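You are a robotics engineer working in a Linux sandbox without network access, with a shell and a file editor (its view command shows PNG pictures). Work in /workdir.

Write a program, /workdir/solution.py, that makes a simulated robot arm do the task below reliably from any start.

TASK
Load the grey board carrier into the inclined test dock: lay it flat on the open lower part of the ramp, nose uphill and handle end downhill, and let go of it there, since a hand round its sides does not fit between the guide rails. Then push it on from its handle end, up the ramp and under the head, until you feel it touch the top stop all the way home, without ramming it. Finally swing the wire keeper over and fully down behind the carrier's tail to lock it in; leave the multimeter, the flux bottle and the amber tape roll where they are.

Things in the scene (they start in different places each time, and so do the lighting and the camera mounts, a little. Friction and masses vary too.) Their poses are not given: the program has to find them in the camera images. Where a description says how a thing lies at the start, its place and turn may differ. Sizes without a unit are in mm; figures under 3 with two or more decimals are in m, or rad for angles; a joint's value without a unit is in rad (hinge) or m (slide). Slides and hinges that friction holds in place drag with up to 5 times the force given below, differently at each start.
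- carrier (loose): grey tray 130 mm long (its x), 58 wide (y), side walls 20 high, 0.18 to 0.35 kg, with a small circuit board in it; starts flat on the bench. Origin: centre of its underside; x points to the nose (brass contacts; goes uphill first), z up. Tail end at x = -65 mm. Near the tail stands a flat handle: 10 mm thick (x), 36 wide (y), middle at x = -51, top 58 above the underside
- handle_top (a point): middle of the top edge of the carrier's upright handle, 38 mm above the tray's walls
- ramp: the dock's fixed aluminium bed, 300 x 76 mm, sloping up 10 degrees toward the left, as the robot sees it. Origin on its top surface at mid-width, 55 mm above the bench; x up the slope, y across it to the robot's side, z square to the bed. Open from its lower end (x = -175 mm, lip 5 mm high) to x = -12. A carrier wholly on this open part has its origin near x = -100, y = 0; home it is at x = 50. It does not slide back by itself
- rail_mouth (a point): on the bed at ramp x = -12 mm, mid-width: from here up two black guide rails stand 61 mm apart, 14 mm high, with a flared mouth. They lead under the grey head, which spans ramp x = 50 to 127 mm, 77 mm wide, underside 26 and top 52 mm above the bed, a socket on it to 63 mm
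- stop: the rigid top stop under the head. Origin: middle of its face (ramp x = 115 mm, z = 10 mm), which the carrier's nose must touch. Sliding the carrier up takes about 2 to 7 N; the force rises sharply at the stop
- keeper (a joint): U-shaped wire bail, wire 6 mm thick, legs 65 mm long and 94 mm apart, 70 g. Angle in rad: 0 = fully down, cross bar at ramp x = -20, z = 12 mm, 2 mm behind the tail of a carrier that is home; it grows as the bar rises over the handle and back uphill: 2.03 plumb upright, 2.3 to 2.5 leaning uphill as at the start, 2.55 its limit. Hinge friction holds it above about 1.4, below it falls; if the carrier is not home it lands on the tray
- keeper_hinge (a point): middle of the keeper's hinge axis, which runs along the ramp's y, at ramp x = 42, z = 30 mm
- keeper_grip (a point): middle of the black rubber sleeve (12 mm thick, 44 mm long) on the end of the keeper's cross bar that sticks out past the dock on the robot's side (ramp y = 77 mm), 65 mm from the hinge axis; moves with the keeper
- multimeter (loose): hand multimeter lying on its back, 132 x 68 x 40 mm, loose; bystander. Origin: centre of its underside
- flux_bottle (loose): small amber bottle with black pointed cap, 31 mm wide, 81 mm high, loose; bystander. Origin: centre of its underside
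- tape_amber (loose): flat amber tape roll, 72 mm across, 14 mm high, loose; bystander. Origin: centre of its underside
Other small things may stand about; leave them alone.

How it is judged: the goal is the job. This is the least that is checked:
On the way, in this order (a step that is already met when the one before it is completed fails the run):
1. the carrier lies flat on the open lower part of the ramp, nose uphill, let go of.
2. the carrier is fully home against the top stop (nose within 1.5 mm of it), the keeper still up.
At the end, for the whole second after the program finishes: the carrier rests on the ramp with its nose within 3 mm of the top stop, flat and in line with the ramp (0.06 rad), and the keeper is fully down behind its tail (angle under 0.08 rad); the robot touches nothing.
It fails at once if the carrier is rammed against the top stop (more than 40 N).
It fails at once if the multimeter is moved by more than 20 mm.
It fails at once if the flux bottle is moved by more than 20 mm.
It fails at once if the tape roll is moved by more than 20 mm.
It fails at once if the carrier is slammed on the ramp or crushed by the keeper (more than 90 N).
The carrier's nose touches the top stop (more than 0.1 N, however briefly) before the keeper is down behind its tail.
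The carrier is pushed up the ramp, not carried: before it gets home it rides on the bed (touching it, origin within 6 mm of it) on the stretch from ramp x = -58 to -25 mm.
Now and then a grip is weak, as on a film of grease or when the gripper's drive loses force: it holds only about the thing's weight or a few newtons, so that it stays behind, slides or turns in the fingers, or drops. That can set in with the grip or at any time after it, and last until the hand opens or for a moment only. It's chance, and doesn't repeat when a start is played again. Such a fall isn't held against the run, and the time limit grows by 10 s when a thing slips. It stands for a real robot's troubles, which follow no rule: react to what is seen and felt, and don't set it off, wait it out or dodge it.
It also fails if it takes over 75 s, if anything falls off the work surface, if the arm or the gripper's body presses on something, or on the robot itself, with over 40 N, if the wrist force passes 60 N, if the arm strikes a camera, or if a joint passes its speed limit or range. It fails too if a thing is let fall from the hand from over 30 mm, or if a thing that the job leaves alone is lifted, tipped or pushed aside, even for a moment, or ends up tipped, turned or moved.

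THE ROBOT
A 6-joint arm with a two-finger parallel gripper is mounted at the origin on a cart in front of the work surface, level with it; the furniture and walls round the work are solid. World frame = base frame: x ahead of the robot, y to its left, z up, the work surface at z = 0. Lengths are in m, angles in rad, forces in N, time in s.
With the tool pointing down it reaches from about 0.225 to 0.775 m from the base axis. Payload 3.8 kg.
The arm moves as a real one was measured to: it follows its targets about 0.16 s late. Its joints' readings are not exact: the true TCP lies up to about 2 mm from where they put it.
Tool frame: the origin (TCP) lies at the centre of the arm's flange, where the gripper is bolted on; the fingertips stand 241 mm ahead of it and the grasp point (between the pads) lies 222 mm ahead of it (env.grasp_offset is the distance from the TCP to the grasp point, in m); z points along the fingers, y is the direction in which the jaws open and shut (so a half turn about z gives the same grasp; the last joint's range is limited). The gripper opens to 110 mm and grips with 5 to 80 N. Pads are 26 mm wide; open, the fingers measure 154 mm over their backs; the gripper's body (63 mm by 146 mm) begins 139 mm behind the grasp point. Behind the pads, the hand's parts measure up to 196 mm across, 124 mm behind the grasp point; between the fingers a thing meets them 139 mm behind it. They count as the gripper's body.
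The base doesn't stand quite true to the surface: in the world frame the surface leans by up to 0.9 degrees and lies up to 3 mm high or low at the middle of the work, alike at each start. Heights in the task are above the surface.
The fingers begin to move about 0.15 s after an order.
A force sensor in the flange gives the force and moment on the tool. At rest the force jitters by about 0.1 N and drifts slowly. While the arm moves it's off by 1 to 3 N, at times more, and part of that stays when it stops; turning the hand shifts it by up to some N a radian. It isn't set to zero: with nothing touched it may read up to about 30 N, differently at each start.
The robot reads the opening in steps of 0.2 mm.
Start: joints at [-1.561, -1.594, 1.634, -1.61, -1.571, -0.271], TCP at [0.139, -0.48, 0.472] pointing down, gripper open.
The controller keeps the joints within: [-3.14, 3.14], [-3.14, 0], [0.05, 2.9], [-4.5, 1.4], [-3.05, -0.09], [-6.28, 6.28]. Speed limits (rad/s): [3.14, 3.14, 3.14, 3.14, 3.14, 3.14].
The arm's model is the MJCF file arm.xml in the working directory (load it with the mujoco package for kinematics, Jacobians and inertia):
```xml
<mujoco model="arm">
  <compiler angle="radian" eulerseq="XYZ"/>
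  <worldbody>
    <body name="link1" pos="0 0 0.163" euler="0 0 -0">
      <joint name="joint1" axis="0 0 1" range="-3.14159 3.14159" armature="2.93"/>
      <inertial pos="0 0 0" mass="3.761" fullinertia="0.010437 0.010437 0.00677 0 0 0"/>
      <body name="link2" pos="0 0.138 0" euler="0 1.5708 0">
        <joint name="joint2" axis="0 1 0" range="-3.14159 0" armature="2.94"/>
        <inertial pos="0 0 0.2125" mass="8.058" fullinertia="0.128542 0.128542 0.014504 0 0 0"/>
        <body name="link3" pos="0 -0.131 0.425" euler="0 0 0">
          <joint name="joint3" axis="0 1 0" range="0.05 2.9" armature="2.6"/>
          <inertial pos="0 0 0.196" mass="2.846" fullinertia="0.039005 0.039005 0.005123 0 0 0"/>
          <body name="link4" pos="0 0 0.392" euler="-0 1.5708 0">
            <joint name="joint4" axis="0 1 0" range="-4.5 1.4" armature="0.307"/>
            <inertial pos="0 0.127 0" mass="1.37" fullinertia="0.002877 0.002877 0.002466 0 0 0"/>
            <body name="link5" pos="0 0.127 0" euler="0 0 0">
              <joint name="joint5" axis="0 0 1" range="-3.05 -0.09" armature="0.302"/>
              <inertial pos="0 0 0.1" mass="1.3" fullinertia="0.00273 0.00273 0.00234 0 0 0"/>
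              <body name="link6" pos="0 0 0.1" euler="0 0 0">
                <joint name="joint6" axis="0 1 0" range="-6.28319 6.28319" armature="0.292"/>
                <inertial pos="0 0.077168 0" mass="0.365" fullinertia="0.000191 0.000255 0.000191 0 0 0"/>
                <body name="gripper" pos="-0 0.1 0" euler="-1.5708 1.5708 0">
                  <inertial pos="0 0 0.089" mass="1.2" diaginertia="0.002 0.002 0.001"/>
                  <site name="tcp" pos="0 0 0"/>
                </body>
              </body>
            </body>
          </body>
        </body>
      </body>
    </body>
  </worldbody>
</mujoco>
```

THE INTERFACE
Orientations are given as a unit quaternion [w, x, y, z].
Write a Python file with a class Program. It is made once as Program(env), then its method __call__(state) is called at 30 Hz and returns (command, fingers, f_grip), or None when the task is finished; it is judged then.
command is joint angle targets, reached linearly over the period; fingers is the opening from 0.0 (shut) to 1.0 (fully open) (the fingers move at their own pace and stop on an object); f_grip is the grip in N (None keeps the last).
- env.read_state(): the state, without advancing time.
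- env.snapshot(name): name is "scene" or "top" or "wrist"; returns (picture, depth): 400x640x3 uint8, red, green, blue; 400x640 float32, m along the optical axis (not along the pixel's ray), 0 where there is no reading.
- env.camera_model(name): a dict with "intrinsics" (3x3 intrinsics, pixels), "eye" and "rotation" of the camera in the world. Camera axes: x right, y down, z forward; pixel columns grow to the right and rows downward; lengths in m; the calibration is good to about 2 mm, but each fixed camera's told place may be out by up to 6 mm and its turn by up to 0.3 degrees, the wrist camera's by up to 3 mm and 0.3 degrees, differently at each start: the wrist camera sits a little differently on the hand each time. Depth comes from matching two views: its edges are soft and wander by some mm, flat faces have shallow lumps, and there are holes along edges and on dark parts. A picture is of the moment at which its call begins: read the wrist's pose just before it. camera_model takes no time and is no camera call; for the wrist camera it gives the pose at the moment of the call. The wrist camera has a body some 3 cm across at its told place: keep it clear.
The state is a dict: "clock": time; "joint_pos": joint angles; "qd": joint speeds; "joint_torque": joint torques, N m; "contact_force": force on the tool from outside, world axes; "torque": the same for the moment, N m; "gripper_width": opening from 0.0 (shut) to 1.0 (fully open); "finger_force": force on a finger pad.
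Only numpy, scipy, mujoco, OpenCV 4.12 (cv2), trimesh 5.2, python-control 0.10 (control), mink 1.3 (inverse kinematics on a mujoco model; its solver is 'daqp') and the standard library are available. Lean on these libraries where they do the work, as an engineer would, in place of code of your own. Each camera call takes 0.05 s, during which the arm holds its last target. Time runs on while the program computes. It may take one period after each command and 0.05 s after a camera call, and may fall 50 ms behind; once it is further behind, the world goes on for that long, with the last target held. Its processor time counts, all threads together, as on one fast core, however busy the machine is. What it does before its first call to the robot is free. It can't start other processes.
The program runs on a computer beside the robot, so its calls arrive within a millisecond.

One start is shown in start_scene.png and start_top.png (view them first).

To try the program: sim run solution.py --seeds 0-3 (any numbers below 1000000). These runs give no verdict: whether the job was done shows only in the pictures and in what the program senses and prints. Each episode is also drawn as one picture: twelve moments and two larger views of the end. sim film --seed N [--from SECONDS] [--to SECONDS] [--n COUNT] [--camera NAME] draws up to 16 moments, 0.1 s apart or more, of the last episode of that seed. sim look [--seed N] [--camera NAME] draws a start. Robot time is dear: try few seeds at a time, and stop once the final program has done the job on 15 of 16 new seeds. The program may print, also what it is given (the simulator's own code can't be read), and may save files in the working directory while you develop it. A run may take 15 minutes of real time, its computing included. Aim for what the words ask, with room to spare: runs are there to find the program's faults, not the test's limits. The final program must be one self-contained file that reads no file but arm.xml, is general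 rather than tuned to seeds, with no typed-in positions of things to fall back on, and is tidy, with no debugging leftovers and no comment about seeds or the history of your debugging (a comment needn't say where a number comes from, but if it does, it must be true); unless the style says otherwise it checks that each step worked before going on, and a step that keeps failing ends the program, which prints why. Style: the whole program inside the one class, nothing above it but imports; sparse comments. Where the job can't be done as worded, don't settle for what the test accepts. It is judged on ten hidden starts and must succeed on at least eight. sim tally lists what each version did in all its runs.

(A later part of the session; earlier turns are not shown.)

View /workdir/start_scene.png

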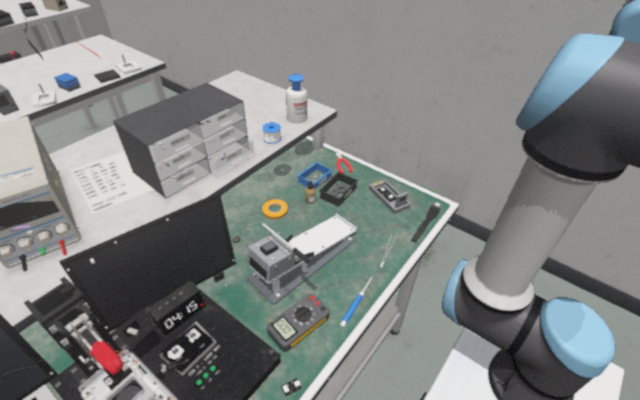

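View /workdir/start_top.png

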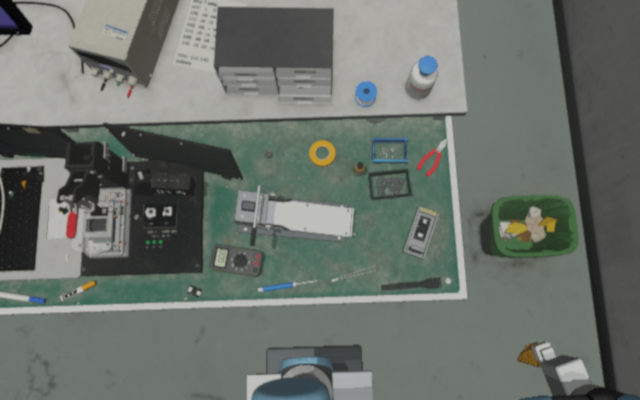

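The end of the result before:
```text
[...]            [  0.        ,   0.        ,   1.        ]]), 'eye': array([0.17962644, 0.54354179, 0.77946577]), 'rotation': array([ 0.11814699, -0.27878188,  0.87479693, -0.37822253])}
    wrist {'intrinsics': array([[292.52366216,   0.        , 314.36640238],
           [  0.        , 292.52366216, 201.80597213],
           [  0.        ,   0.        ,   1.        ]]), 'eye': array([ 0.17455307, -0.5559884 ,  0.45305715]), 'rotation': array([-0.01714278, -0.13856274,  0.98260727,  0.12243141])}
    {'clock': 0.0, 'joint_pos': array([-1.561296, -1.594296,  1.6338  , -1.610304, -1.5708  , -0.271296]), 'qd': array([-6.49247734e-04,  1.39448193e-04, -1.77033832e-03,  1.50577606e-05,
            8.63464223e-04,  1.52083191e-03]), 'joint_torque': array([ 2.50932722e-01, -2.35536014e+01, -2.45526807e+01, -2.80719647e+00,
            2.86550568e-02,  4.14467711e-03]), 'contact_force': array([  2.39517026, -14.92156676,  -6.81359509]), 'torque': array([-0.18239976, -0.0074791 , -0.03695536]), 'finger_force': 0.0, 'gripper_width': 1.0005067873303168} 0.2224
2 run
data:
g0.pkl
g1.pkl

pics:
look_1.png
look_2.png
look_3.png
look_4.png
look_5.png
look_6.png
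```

```bash
cd /workdir; python -c "
import cv2,numpy as np
ims=[cv2.imread(f'pics/look_{i}.png') for i in range(1,7)]
print(ims[0].shape)
ims=[cv2.resize(i[90:320,150:490],None,fx=2,fy=2,interpolation=cv2.INTER_CUBIC) for i in ims]
cv2.imwrite('m.png',np.vstack([np.hstack(ims[i:i+2]) for i in (0,2,4)]))
"
```

View /workdir/m.png

```text
(400, 640, 3)
```

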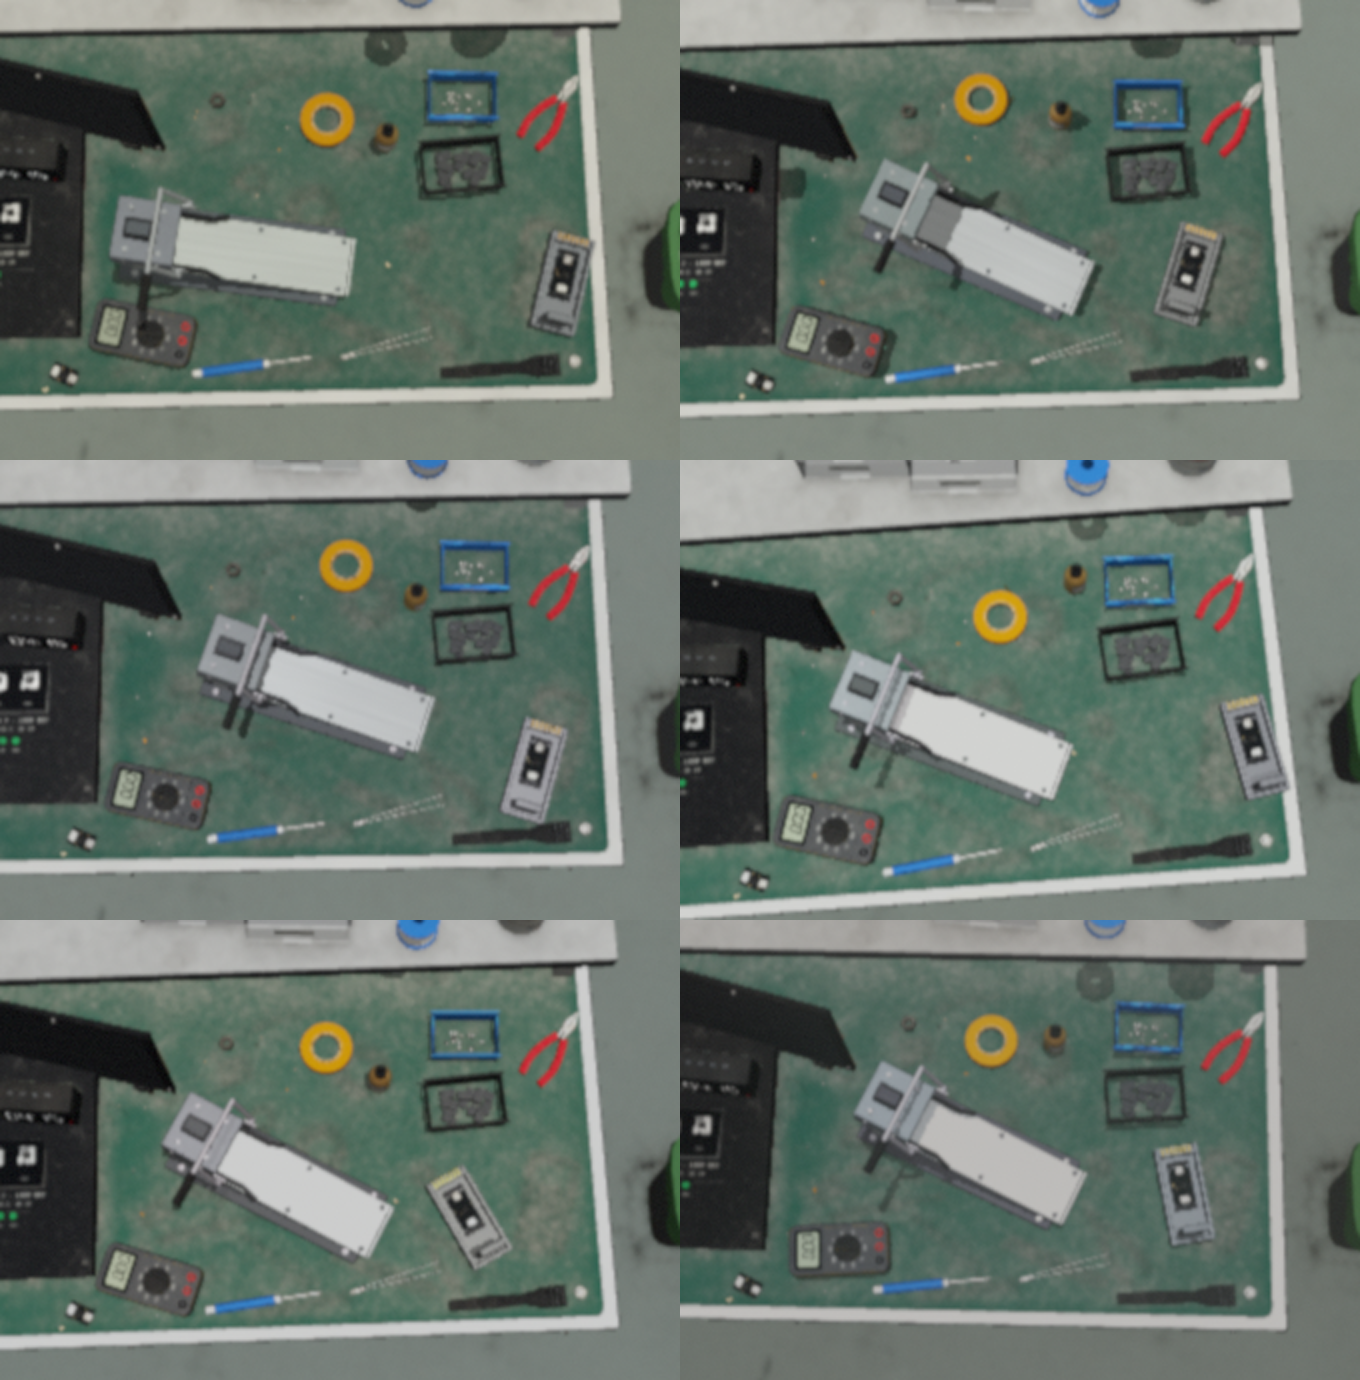

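```bash
cd /workdir; cat > ut.py <<'E'
import numpy as np,cv2,pickle
from scipy.spatial.transform import Rotation as Ro
def cloud(cam,dep):
    K=cam['intrinsics'];R=Ro.from_quat(cam['rotation'],scalar_first=True).as_matrix()
    v,u=np.mgrid[:400,:640]
    P=np.stack([(u-K[0,2])/K[0,0]*dep,(v-K[1,2])/K[1,1]*dep,dep],-1)
    return P@R.T+cam['eye']
def col(z,lo,hi,ok):
    c=cv2.applyColorMap(np.clip((z-lo)/(hi-lo)*255,0,255).astype(np.uint8),cv2.COLORMAP_TURBO);c[~ok]=0;return c
E
python -c "
from ut import *
import mujoco
d=pickle.load(open('data/g0.pkl','rb'))
o=[]
cam,im,dep=d['top'];P=cloud(cam,dep)
c=lambda i:cv2.resize(i[100:310,170:490],(640,420),interpolation=cv2.INTER_NEAREST)
o.append(np.hstack([c(im[...,::-1]),c(col(P[...,2],-.02,.14,dep>0))]))
for v,u in[(232,420),(218,310),(208,245),(120,450),(295,460),(295,200),(170,235),(100,300),(50,270)]:print(u,v,P[v,u])
cam,im,dep=d['scene'];P=cloud(cam,dep)
o.append(np.hstack([im[...,::-1],col(P[...,2],-.02,.14,dep>0)]))
cam,im,dep=d['wrist']
o.append(np.hstack([im[...,::-1],col(dep,0,.5,dep>0)]))
cv2.imwrite('m.png',np.vstack(o))
m=mujoco.MjModel.from_xml_path('arm.xml');D=mujoco.MjData(m);D.qpos[:]=d['st']['joint_pos'];mujoco.mj_kinematics(m,D)
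R=D.site_xmat[0].reshape(3,3);p=D.site_xpos[0];print(R,p)
print(R.T@(cam['eye']-p));print(R.T@Ro.from_quat(cam['rotation'],scalar_first=True).as_matrix())
"
```

View /workdir/m.png

```text
420 232 [ 0.4660739  -0.32250794  0.00606105]
310 218 [ 0.50509938 -0.03381152  0.03210853]
245 208 [0.53006497 0.13082389 0.06041997]
450 120 [ 1.01371144 -0.62230303 -0.75406163]
460 295 [ 0.28710121 -0.61286816 -0.73225685]
200 295 [ 0.32743594 -0.0498603   1.39723614]
235 170 [ 0.64348978  0.16663234 -0.00149787]
300 100 [ 0.78611472 -0.01490816  0.14083149]
270 50 [0.85065695 0.04639256 0.28655706]
[[-2.77117346e-01  9.60836082e-01 -1.78587463e-07]
 [ 9.60836082e-01  2.77117346e-01  4.65605206e-06]
 [ 4.52319251e-06  1.11867951e-06 -1.00000000e+00]] [ 0.13856991 -0.4804141   0.47239935]
[-0.08258615  0.01363095  0.01934184]
[[ 6.39176275e-04  9.69434328e-01  2.45350108e-01]
 [-9.99999767e-01  5.61124202e-04  3.88029431e-04]
 [ 2.38497167e-04 -2.45350299e-01  9.69434461e-01]]
```

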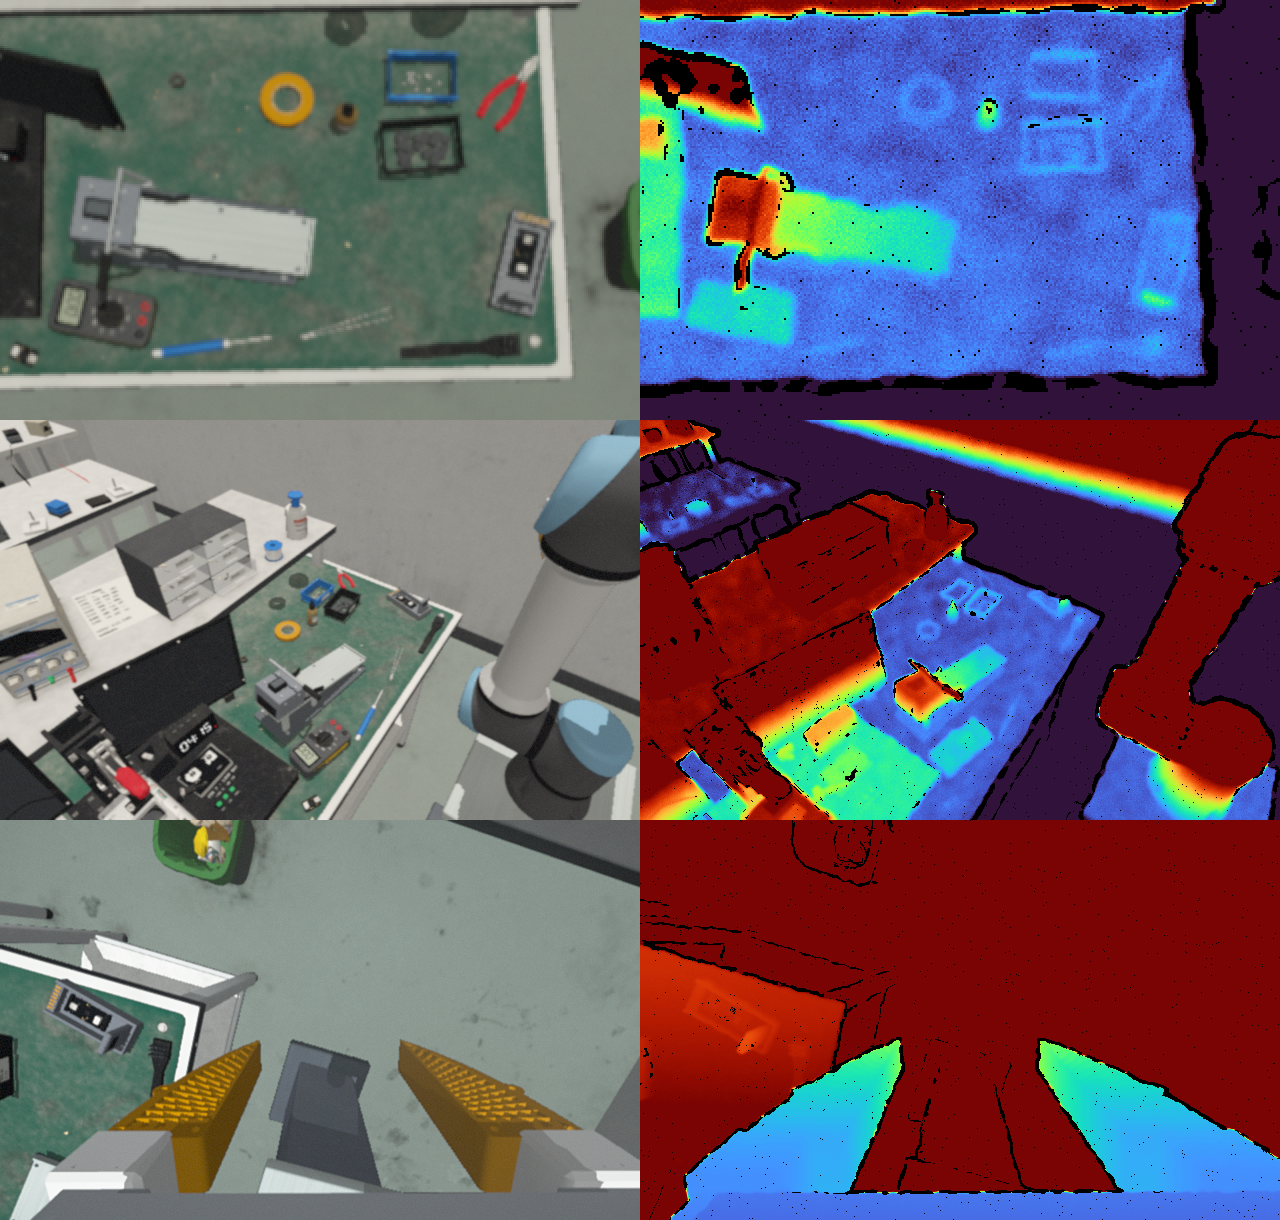

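```bash
cd /workdir; cat > grab2.py <<'E'
import numpy as np, pickle, os, mujoco, mink
from scipy.spatial.transform import Rotation as Ro
class Program:
    def __init__(s, env):
        s.env=env
        s.m=mujoco.MjModel.from_xml_path('arm.xml'); s.cfg=mink.Configuration(s.m)
        s.task=mink.FrameTask('tcp','site',1.,1.,lm_damping=1e-6)
        s.q=env.read_state()['joint_pos'].copy(); s.f=1.; s.g=s.run()
    def fk(s,q):
        s.cfg.update(q); return s.cfg.get_transform_frame_to_world('tcp','site').as_matrix()
    def ik(s,p,R):
        s.cfg.update(s.q); s.task.set_target(mink.SE3.from_rotation_and_translation(mink.SO3.from_matrix(R),p))
        for i in range(3): s.cfg.integrate_inplace(mink.solve_ik(s.cfg,[s.task],1.,'daqp',1e-9),1.)
        return s.cfg.q.copy()
    def move(s,p,yaw,T):
        R=Ro.from_euler('z',yaw,degrees=True).as_matrix()@np.diag([1,-1,-1.]); A=s.fk(s.q)
        rv=Ro.from_matrix(R@A[:3,:3].T).as_rotvec(); n=int(T*30)
        for i in range(1,n+1):
            t=i/n;t=t**3*(10-15*t+6*t*t)
            s.q=s.ik(A[:3,3]+(np.array(p)-A[:3,3])*t,Ro.from_rotvec(rv*t).as_matrix()@A[:3,:3]); yield
        for i in range(15): yield
    def shot(s,n):
        st=s.env.read_state()
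        return (s.env.camera_model(n),)+tuple(s.env.snapshot(n))+(s.fk(st['joint_pos']),st)
    def run(s):
        d={n:s.shot(n) for n in('top','scene','wrist')}
        yield from s.move([.45,-.3,.37],10,2.5); d['c1']=s.shot('wrist')
        yield from s.move([.52,-.3,.33],10,1); d['c2']=s.shot('wrist')
        yield from s.move([.51,.03,.44],75,2); d['d1']=s.shot('wrist')
        yield from s.move([.55,.03,.44],-15,2); d['d2']=s.shot('wrist')
        s.f=0
        for i in range(40): yield
        d['d3']=s.shot('wrist')
        s.f=.3
        for i in range(40): yield
        d['d4']=s.shot('wrist')
        pickle.dump(d,open('/workdir/data/h%d.pkl'%int(abs(d['top'][0]['eye'][1])*1e6),'wb'))
        print(d['top'][0]['eye'])
    def __call__(s, st):
        try: next(s.g)
        except StopIteration: return None
        return s.q,s.f,20
E
sim run grab2.py --seeds 1-4; ls data
```

```text
seed 1: ran (13.92 s)
  peaks (forces smoothed over 0.04 s; joint_speed as a share of its limit): {'wrist_N': 0.77, 'joint_speed': 0.57}
  printed:
    [ 0.32743594 -0.0498603   1.39723614]
seed 2: ran (13.92 s)
  peaks (forces smoothed over 0.04 s; joint_speed as a share of its limit): {'wrist_N': 0.77, 'joint_speed': 0.57}
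  printed:
    [ 0.3139628  -0.05731449  1.42624315]
seed 3: ran (13.92 s)
  peaks (forces smoothed over 0.04 s; joint_speed as a share of its limit): {'wrist_N': 0.77, 'joint_speed': 0.57}
  printed:
    [ 0.32916774 -0.05775313  1.42102695]
seed 4: ran (13.92 s)
  peaks (forces smoothed over 0.04 s; joint_speed as a share of its limit): {'wrist_N': 0.77, 'joint_speed': 0.57}
  printed:
    [ 0.32959597 -0.05166187  1.39381909]
seed 1 drawn, picture: /workdir/pics/film_6_1.png
seed 2 drawn, picture: /workdir/pics/film_6_2.png
seed 3 drawn, picture: /workdir/pics/film_6_3.png
seed 4 drawn, picture: /workdir/pics/film_6_4.png
4 run
g0.pkl
g1.pkl
h49860.pkl
h51661.pkl
h57314.pkl
h57753.pkl
```

```bash
cd /workdir; python -c "
from ut import *
d=pickle.load(open('data/h57314.pkl','rb'))
for nm,ks in (('m',['c1','c2','d1']),('m2',['d2','d3','d4'])):
  o=[]
  for k in ks:
    cam,im,dep,T,st=d[k];P=cloud(cam,dep)
    o.append(np.hstack([im[...,::-1],col(P[...,2],-.01,.07 if k[0]=='c' else .16,dep>0)]))
  cv2.imwrite(nm+'.png',np.vstack(o))
"
```

View /workdir/m.png

View /workdir/m2.png

View /workdir/pics/film_6_2.png

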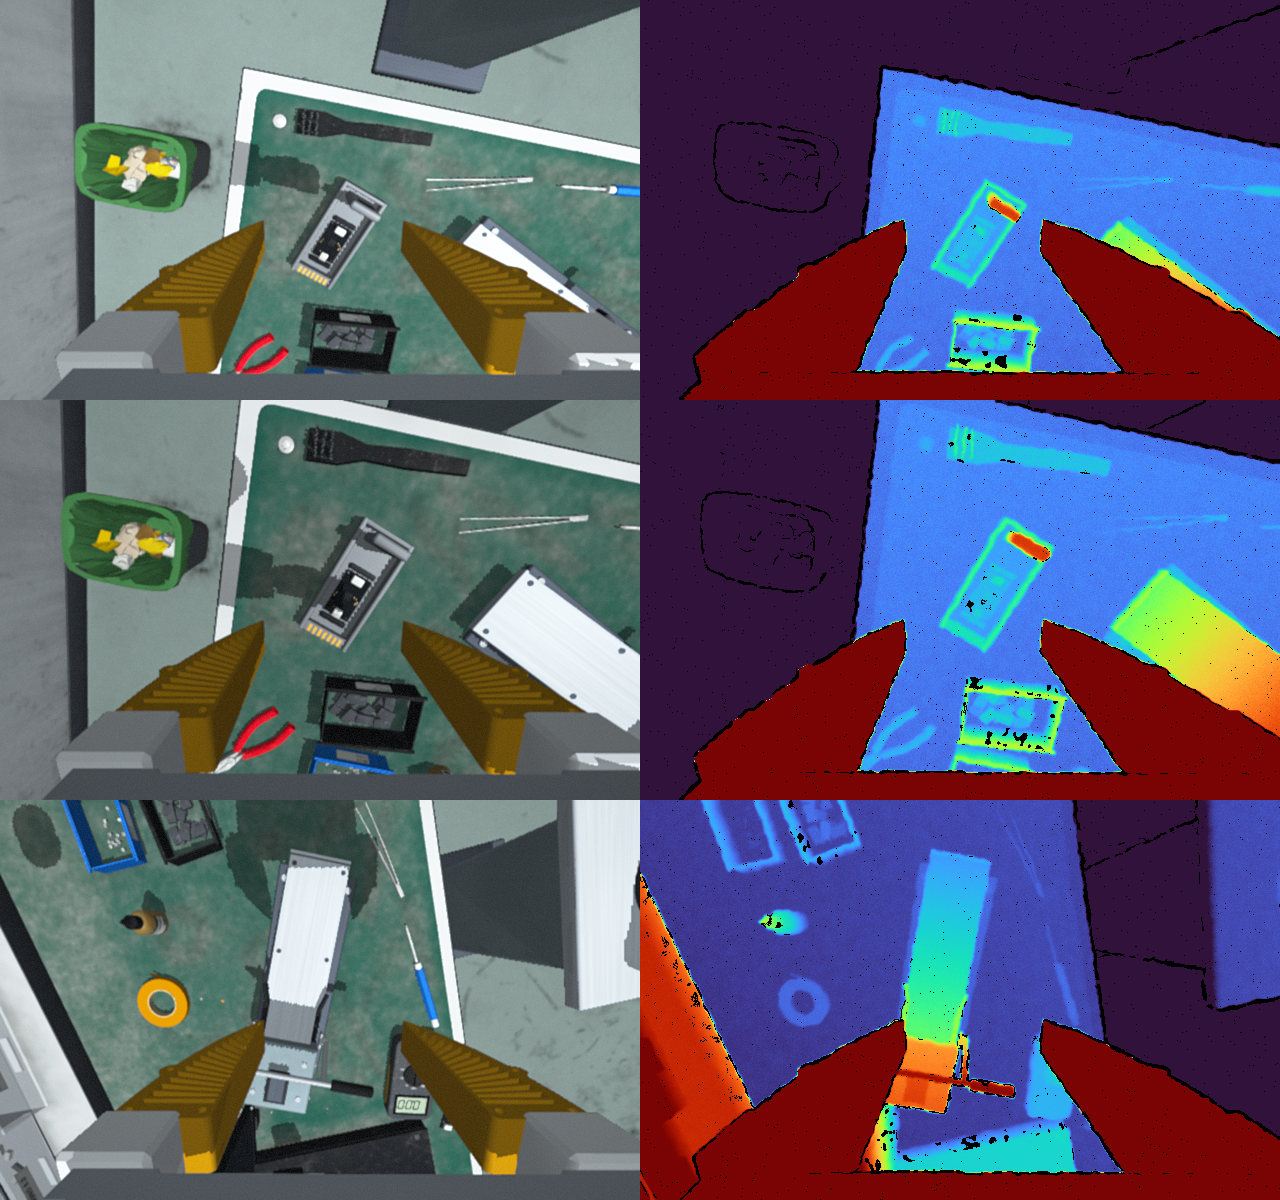

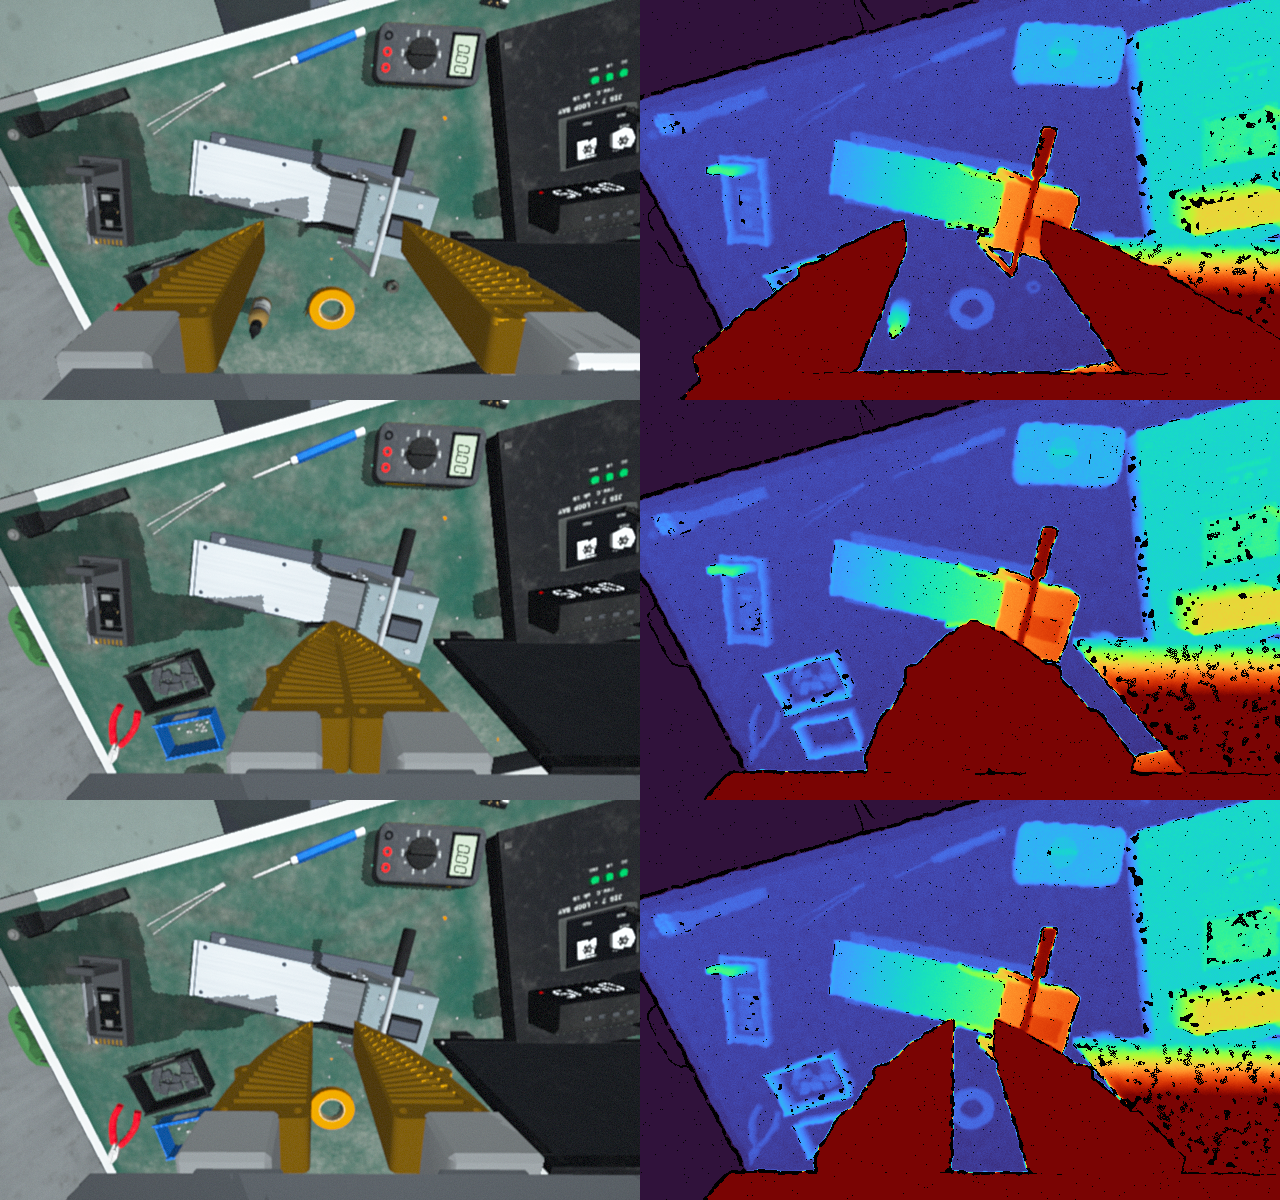

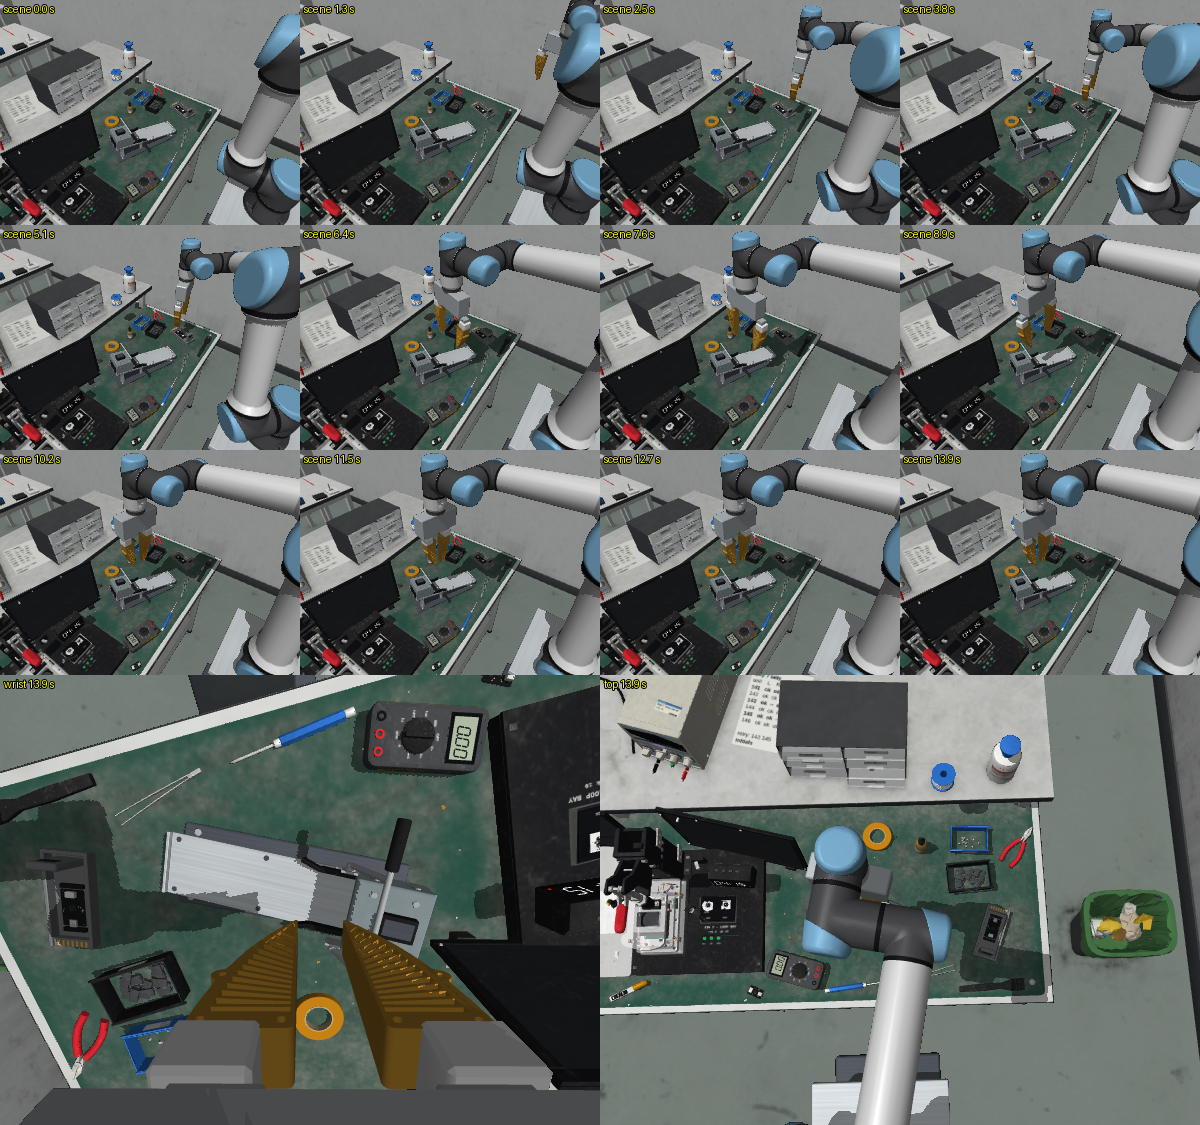

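```bash
cd /workdir; python -c "import matplotlib; print(matplotlib.__version__)"; cat > an.py <<'E'
from ut import *
import glob
def plane(P,n=4,t=.004):
    k=np.ones(len(P),bool)
    A=np.c_[P[:,:2],np.ones(len(P))]
    for tt in(.006,.004,.002,.002):
        c=np.linalg.lstsq(A[k],P[k,2],rcond=None)[0];k=abs(A@c-P[:,2])<tt
    return c,np.std((A@c-P[:,2])[k])
def scat(xy,c,lo,hi,sc=4000):
    W=((np.array(hi)-lo)*sc).astype(int);im=np.zeros((W[1],W[0],3),np.uint8)
    for g in np.arange(np.ceil(lo[0]*100),hi[0]*100): im[:,int((g/100-lo[0])*sc)%W[0]]=60+60*(g==0)
    for g in np.arange(np.ceil(lo[1]*100),hi[1]*100): im[int((g/100-lo[1])*sc)%W[1]]=60+60*(g==0)
    u=((xy-lo)*sc).astype(int);k=((u>=0)&(u<W-1)).all(1)
    for a in(0,1):
      for b in (0,1): im[u[k,1]+a,u[k,0]+b]=c[k]
    return im
if __name__=='__main__':
  for f in sorted(glob.glob('data/h*')):
    d=pickle.load(open(f,'rb'));print(f)
    for k in d:
        cam,im,dep,T,st=d[k];P=cloud(cam,dep)[dep>0]
        Q=P[(abs(P[:,2])<.012)&(P[:,0]>.3)&(P[:,0]<.75)&(abs(P[:,1]+.1)<.3)]
        c,s=plane(Q);print(k,np.round([c[0],c[1],c@[.5,-.1,1],s],4),st['contact_force'].round(1),round(st['gripper_width']*110,1))
  o=[]
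  for k in('d2','d3'):
    cam,im,dep,T,st=d[k];P=(cloud(cam,dep)[dep>0]-T[:3,3])@T[:3,:3];C=im[dep>0][:,::-1]
    m=P[:,2]<.25;P=P[m];C=C[m]
    o.append(np.hstack([scat(P[:,[1,2]],col(P[:,0],-.03,.03,P[:,0]<9)[:,0],(-.1,.09),(.1,.25)),scat(P[:,[0,2]],C,(-.05,.09),(.05,.25))]))
  cv2.imwrite('m.png',np.vstack(o))
E
python an.py
```

View /workdir/m.png

```text
3.11.2
data/h49860.pkl
top [-0.0094  0.0002  0.0012  0.0011] [  2.4 -14.9  -6.8] 110.1
scene [-0.0023  0.0023 -0.0028  0.0011] [  2.4 -14.9  -6.6] 110.1
wrist [-0.0076 -0.0038  0.0021  0.0008] [  2.6 -14.9  -6.8] 110.1
c1 [-0.0054 -0.0052  0.0019  0.0008] [ -7.2 -13.   -6.8] 110.1
c2 [-0.0052 -0.0056  0.0019  0.0008] [ -7.6 -13.1  -6.9] 110.1
d1 [-0.0049 -0.0032  0.0024  0.0008] [ -0.7 -16.3  -6.9] 110.1
d2 [-0.006  -0.005   0.0026  0.0008] [ -8.2 -10.3  -6.7] 110.1
d3 [-0.0056 -0.0049  0.0026  0.0009] [ -8.  -10.3  -6.8] 0.5
d4 [-0.0057 -0.0049  0.0026  0.0009] [ -8.  -10.3  -6.7] 33.0
data/h51661.pkl
top [-0.011  -0.0033  0.001   0.0011] [-18.4  -1.5  -5.6] 110.1
scene [-0.0071 -0.0034 -0.0009  0.0011] [-18.4  -1.5  -5.7] 110.1
wrist [-0.0079 -0.0035  0.0005  0.0008] [-18.5  -1.5  -5.6] 110.1
c1 [-0.0052 -0.0051  0.      0.0008] [-16.8   5.5  -5.4] 110.1
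c2 [-0.0048 -0.0052 -0.0001  0.0008] [-16.5   5.1  -5.4] 110.1
d1 [-0.0049 -0.0031  0.0006  0.0008] [-18.7   0.6  -5.6] 110.1
d2 [-0.0055 -0.0048  0.0008  0.0008] [-15.    5.9  -5.4] 110.1
d3 [-0.005  -0.0047  0.0008  0.0009] [-14.7   5.7  -5.4] 0.5
d4 [-0.0052 -0.0047  0.0008  0.0009] [-15.1   5.7  -5.3] 33.0
data/h57314.pkl
top [-0.0042 -0.0013  0.0061  0.0011] [ -0.6  -5.8 -22.7] 110.1
scene [-0.0049  0.0018 -0.004   0.0011] [ -0.6  -5.7 -22.7] 110.1
wrist [-0.0106 -0.0054  0.0001  0.0009] [ -0.5  -5.8 -22.8] 110.1
c1 [-0.0074 -0.0021  0.0021  0.0008] [ -3.7  -6.9 -22.5] 110.1
c2 [-0.0071 -0.0021  0.0022  0.0008] [ -4.   -6.7 -22.2] 110.1
d1 [-0.0086 -0.0037  0.0022  0.0009] [ -1.6  -7.1 -23. ] 110.1
d2 [-0.0061 -0.0011  0.0019  0.0009] [ -4.9  -6.2 -22.5] 110.1
d3 [-0.0059 -0.0012  0.0019  0.0009] [ -4.9  -6.3 -22.6] 0.5
d4 [-0.0056 -0.0011  0.0019  0.0009] [ -4.9  -6.3 -22.8] 33.0
data/h57753.pkl
top [-0.0066 -0.0079  0.0037  0.0011] [ 7.4 -0.1  0.6] 110.1
scene [-0.0017 -0.0053  0.005   0.0011] [ 7.5 -0.2  0.8] 110.1
wrist [-0.0063 -0.0026  0.0051  0.0008] [ 7.3 -0.1  0.5] 110.1
c1 [-0.0049 -0.0064  0.0037  0.0008] [ 7.2 -3.3  0.2] 110.1
c2 [-0.0049 -0.0065  0.0035  0.0008] [ 6.7 -2.8  0.9] 110.1
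d1 [-0.0036 -0.0034  0.0046  0.0008] [ 7.9 -1.5 -0. ] 110.1
d2 [-0.0061 -0.0061  0.005   0.0009] [ 6.2 -3.5  0.2] 110.1
d3 [-0.0057 -0.006   0.005   0.0009] [ 6.3 -3.1  0.3] 0.5
d4 [-0.0057 -0.006   0.005   0.0009] [ 6.1 -3.4  0.4] 33.0
```

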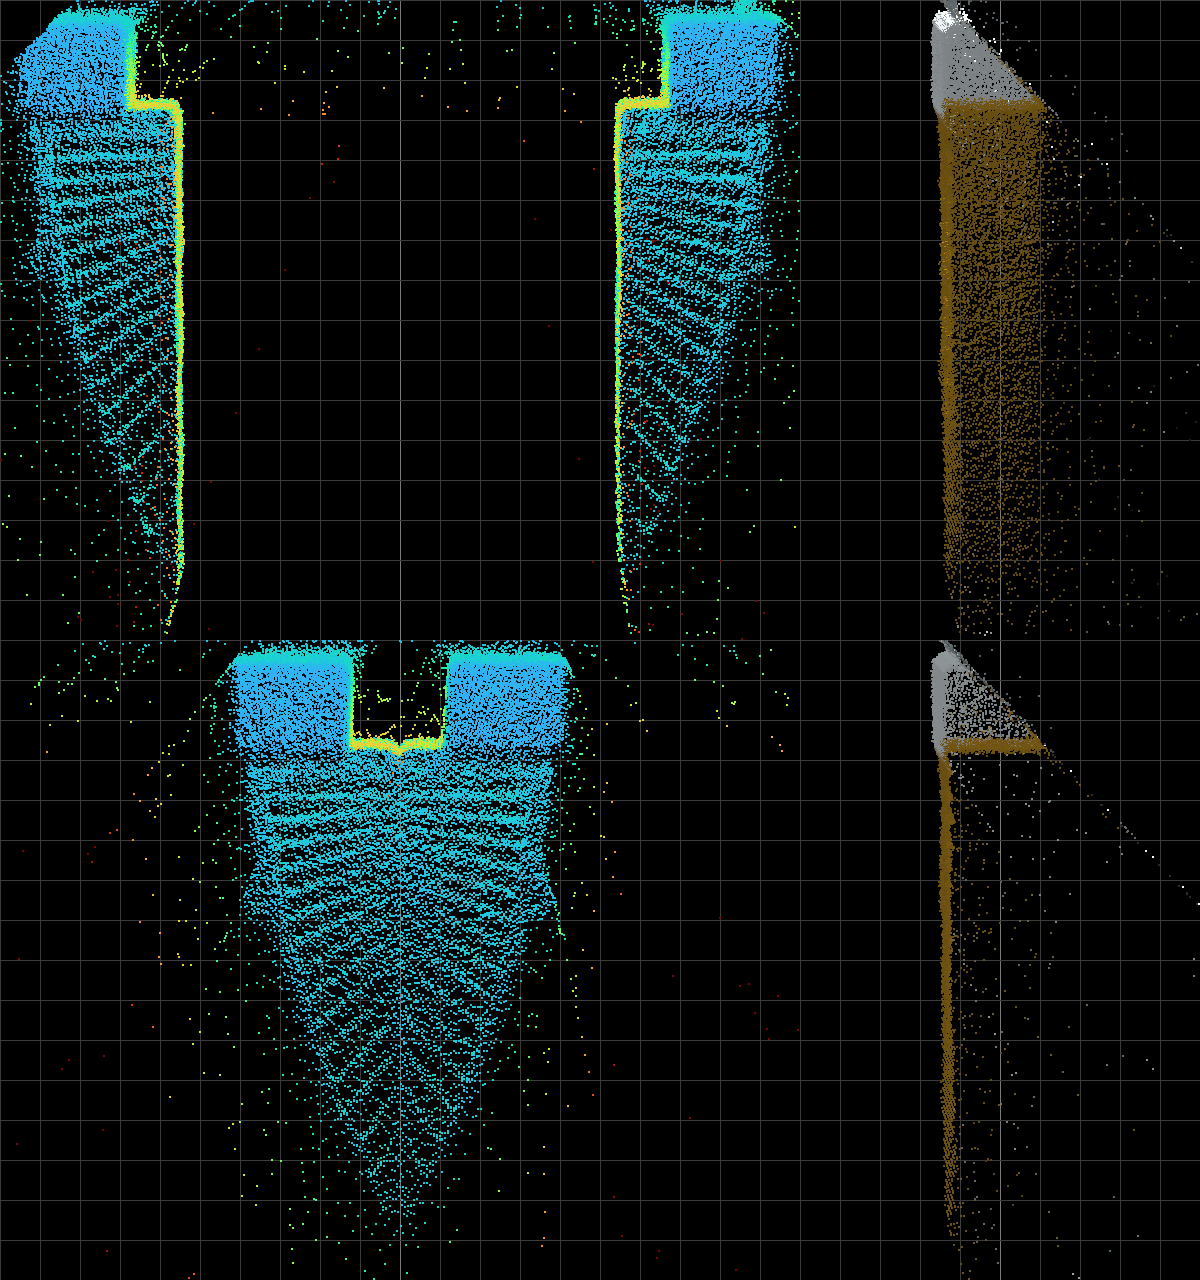

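```bash
cd /workdir; cat > an2.py <<'E'
from an import *
import matplotlib;matplotlib.use('Agg');import matplotlib.pyplot as plt
def flat(s):
    cam,im,dep,T,st=s;P=cloud(cam,dep)[dep>0];C=im[dep>0]
    m=(P[:,0]>.3)&(P[:,0]<.75)&(abs(P[:,1]+.1)<.35)&(dep[dep>0]>.26);P=P[m];C=C[m]
    c,_=plane(P[abs(P[:,2])<.012]);P[:,2]-=np.c_[P[:,:2],np.ones(len(P))]@c
    return P,C
d=pickle.load(open('data/h57314.pkl','rb'))
fig,ax=plt.subplots(4,2,figsize=(17,17))
P,C=flat(d['c2']);m=(np.hypot(P[:,0]-.47,P[:,1]+.30)<.085)&(P[:,2]>.008)
(c,wh,a)=cv2.minAreaRect(P[m,:2].astype(np.float32));print(c,wh,a)
if wh[0]<wh[1]:a-=90
Q=(P-[*c,0])@Ro.from_euler('z',a,degrees=True).as_matrix()*1000;m=(abs(Q[:,0])<80)&(abs(Q[:,1])<40)
ax[0,0].scatter(*Q[m,:2].T,c=Q[m,2],cmap='turbo',s=14,vmax=25);ax[0,1].scatter(*Q[m,:2].T,c=C[m]/255,s=14)
k=m&(abs(Q[:,1])<14);ax[1,0].scatter(Q[k,0],Q[k,2],c=C[k]/300,s=4)
k=m&(abs(Q[:,0])<40);ax[1,1].scatter(Q[k,1],Q[k,2],c=C[k]/300,s=4)
P,C=flat(d['d1']);m=(np.hypot(P[:,0]-.48,P[:,1]+.06)<.1)&(P[:,2]>.024)&(P[:,2]<.05)&(C.min(1)>150)
cc,_=plane(P[m]);a=np.arctan2(cc[1],cc[0]);print(cc,np.degrees(a));o=P[m].mean(0)
R=Ro.from_euler('ZY',[a,-np.radians(10)]).as_matrix();o=o+R[:,0]*(.055-o[2])/R[2,0]
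Q=(P-o)@R*1000;m=(abs(Q[:,0]+20)<170)&(abs(Q[:,1])<110)&(Q[:,2]>-12)
ax[2,0].scatter(*Q[m,:2].T,c=Q[m,2],cmap='turbo',s=5,vmax=25);ax[2,1].scatter(*Q[m,:2].T,c=C[m]/255,s=5)
k=m&(abs(Q[:,1])<25);ax[3,0].scatter(Q[k,0],Q[k,2],c=C[k]/300,s=4)
k=m&(Q[:,1]>42);ax[3,1].scatter(Q[k,0],Q[k,2],c=Q[k,1],s=4,cmap='turbo')
for a in ax.flat:a.set_aspect(1);a.grid()
plt.tight_layout();plt.savefig('m.png',dpi=90)
for f in sorted(glob.glob('data/h*')):
  d=pickle.load(open(f,'rb'))
  for k in('wrist','c1','d2'):
    cam,im,dep,T,st=d[k];P=(cloud(cam,dep)[dep>0]-T[:3,3])@T[:3,:3]*1000
    out=[]
    for z0,z1 in((125,160),(160,190),(190,220)):
        m=(P[:,2]>z0)&(P[:,2]<z1)
        a=[np.median(P[m&(abs(P[:,0])<7)&(abs(P[:,1]-s*55)<6),1]) for s in(-1,1)]
        x=np.median(P[m&(abs(P[:,0]+13)<6)&(abs(abs(P[:,1])-66)<5),0])
        out+=[sum(a)/2,a[1]-a[0],x]
    z=np.median(P[(abs(P[:,2]-115)<7)&(abs(P[:,0])<7)&(abs(abs(P[:,1])-61)<2.5),2])
    print(f,k,np.round(out,1),round(z,1))
E
python an2.py
```

View /workdir/m.png

```text
(0.496542364358902, -0.2658492624759674) (0.08527492731809616, 0.13337327539920807) 70.50775909423828
[0.07492141 0.15668475 0.00743249] 64.44443299323214
data/h49860.pkl wrist [  1.7 110.3 -12.1   1.6 110.  -11.6   1.6 110.4 -11. ] 117.0
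data/h49860.pkl c1 [  1.7 110.2 -12.1   1.7 110.1 -11.7   1.8 110.5 -11.2] 117.0
data/h49860.pkl d2 [  1.6 110.  -12.1   1.7 109.9 -11.5   1.7 110.3 -11.1] 117.0
data/h51661.pkl wrist [ -0.5 109.9 -14.2  -0.5 109.9 -13.9  -0.3 109.9 -12.8] 119.5
data/h51661.pkl c1 [ -0.5 109.8 -14.   -0.4 110.  -13.8  -0.4 110.  -12.8] 119.4
data/h51661.pkl d2 [ -0.6 109.9 -14.1  -0.5 109.8 -13.8  -0.3 109.8 -13. ] 119.4
data/h57314.pkl wrist [ -0.7 110.  -11.1  -0.8 109.8 -10.9  -0.8 109.9 -10.1] 117.7
data/h57314.pkl c1 [ -0.7 109.9 -11.1  -1.  109.7 -10.8  -1.  109.9 -10. ] 117.7
data/h57314.pkl d2 [ -0.8 109.8 -11.1  -0.9 109.9 -10.8  -1.  109.7 -10.2] 117.7
data/h57753.pkl wrist [-6.000e-01  1.097e+02 -1.360e+01 -5.000e-01  1.096e+02 -1.310e+01
 -1.000e-01  1.096e+02 -1.280e+01] 115.9
data/h57753.pkl c1 [ -0.5 109.7 -13.6  -0.4 109.7 -13.2  -0.3 109.7 -12.7] 115.8
data/h57753.pkl d2 [ -0.5 109.7 -13.6  -0.5 109.5 -13.2  -0.3 109.4 -12.6] 115.9
```

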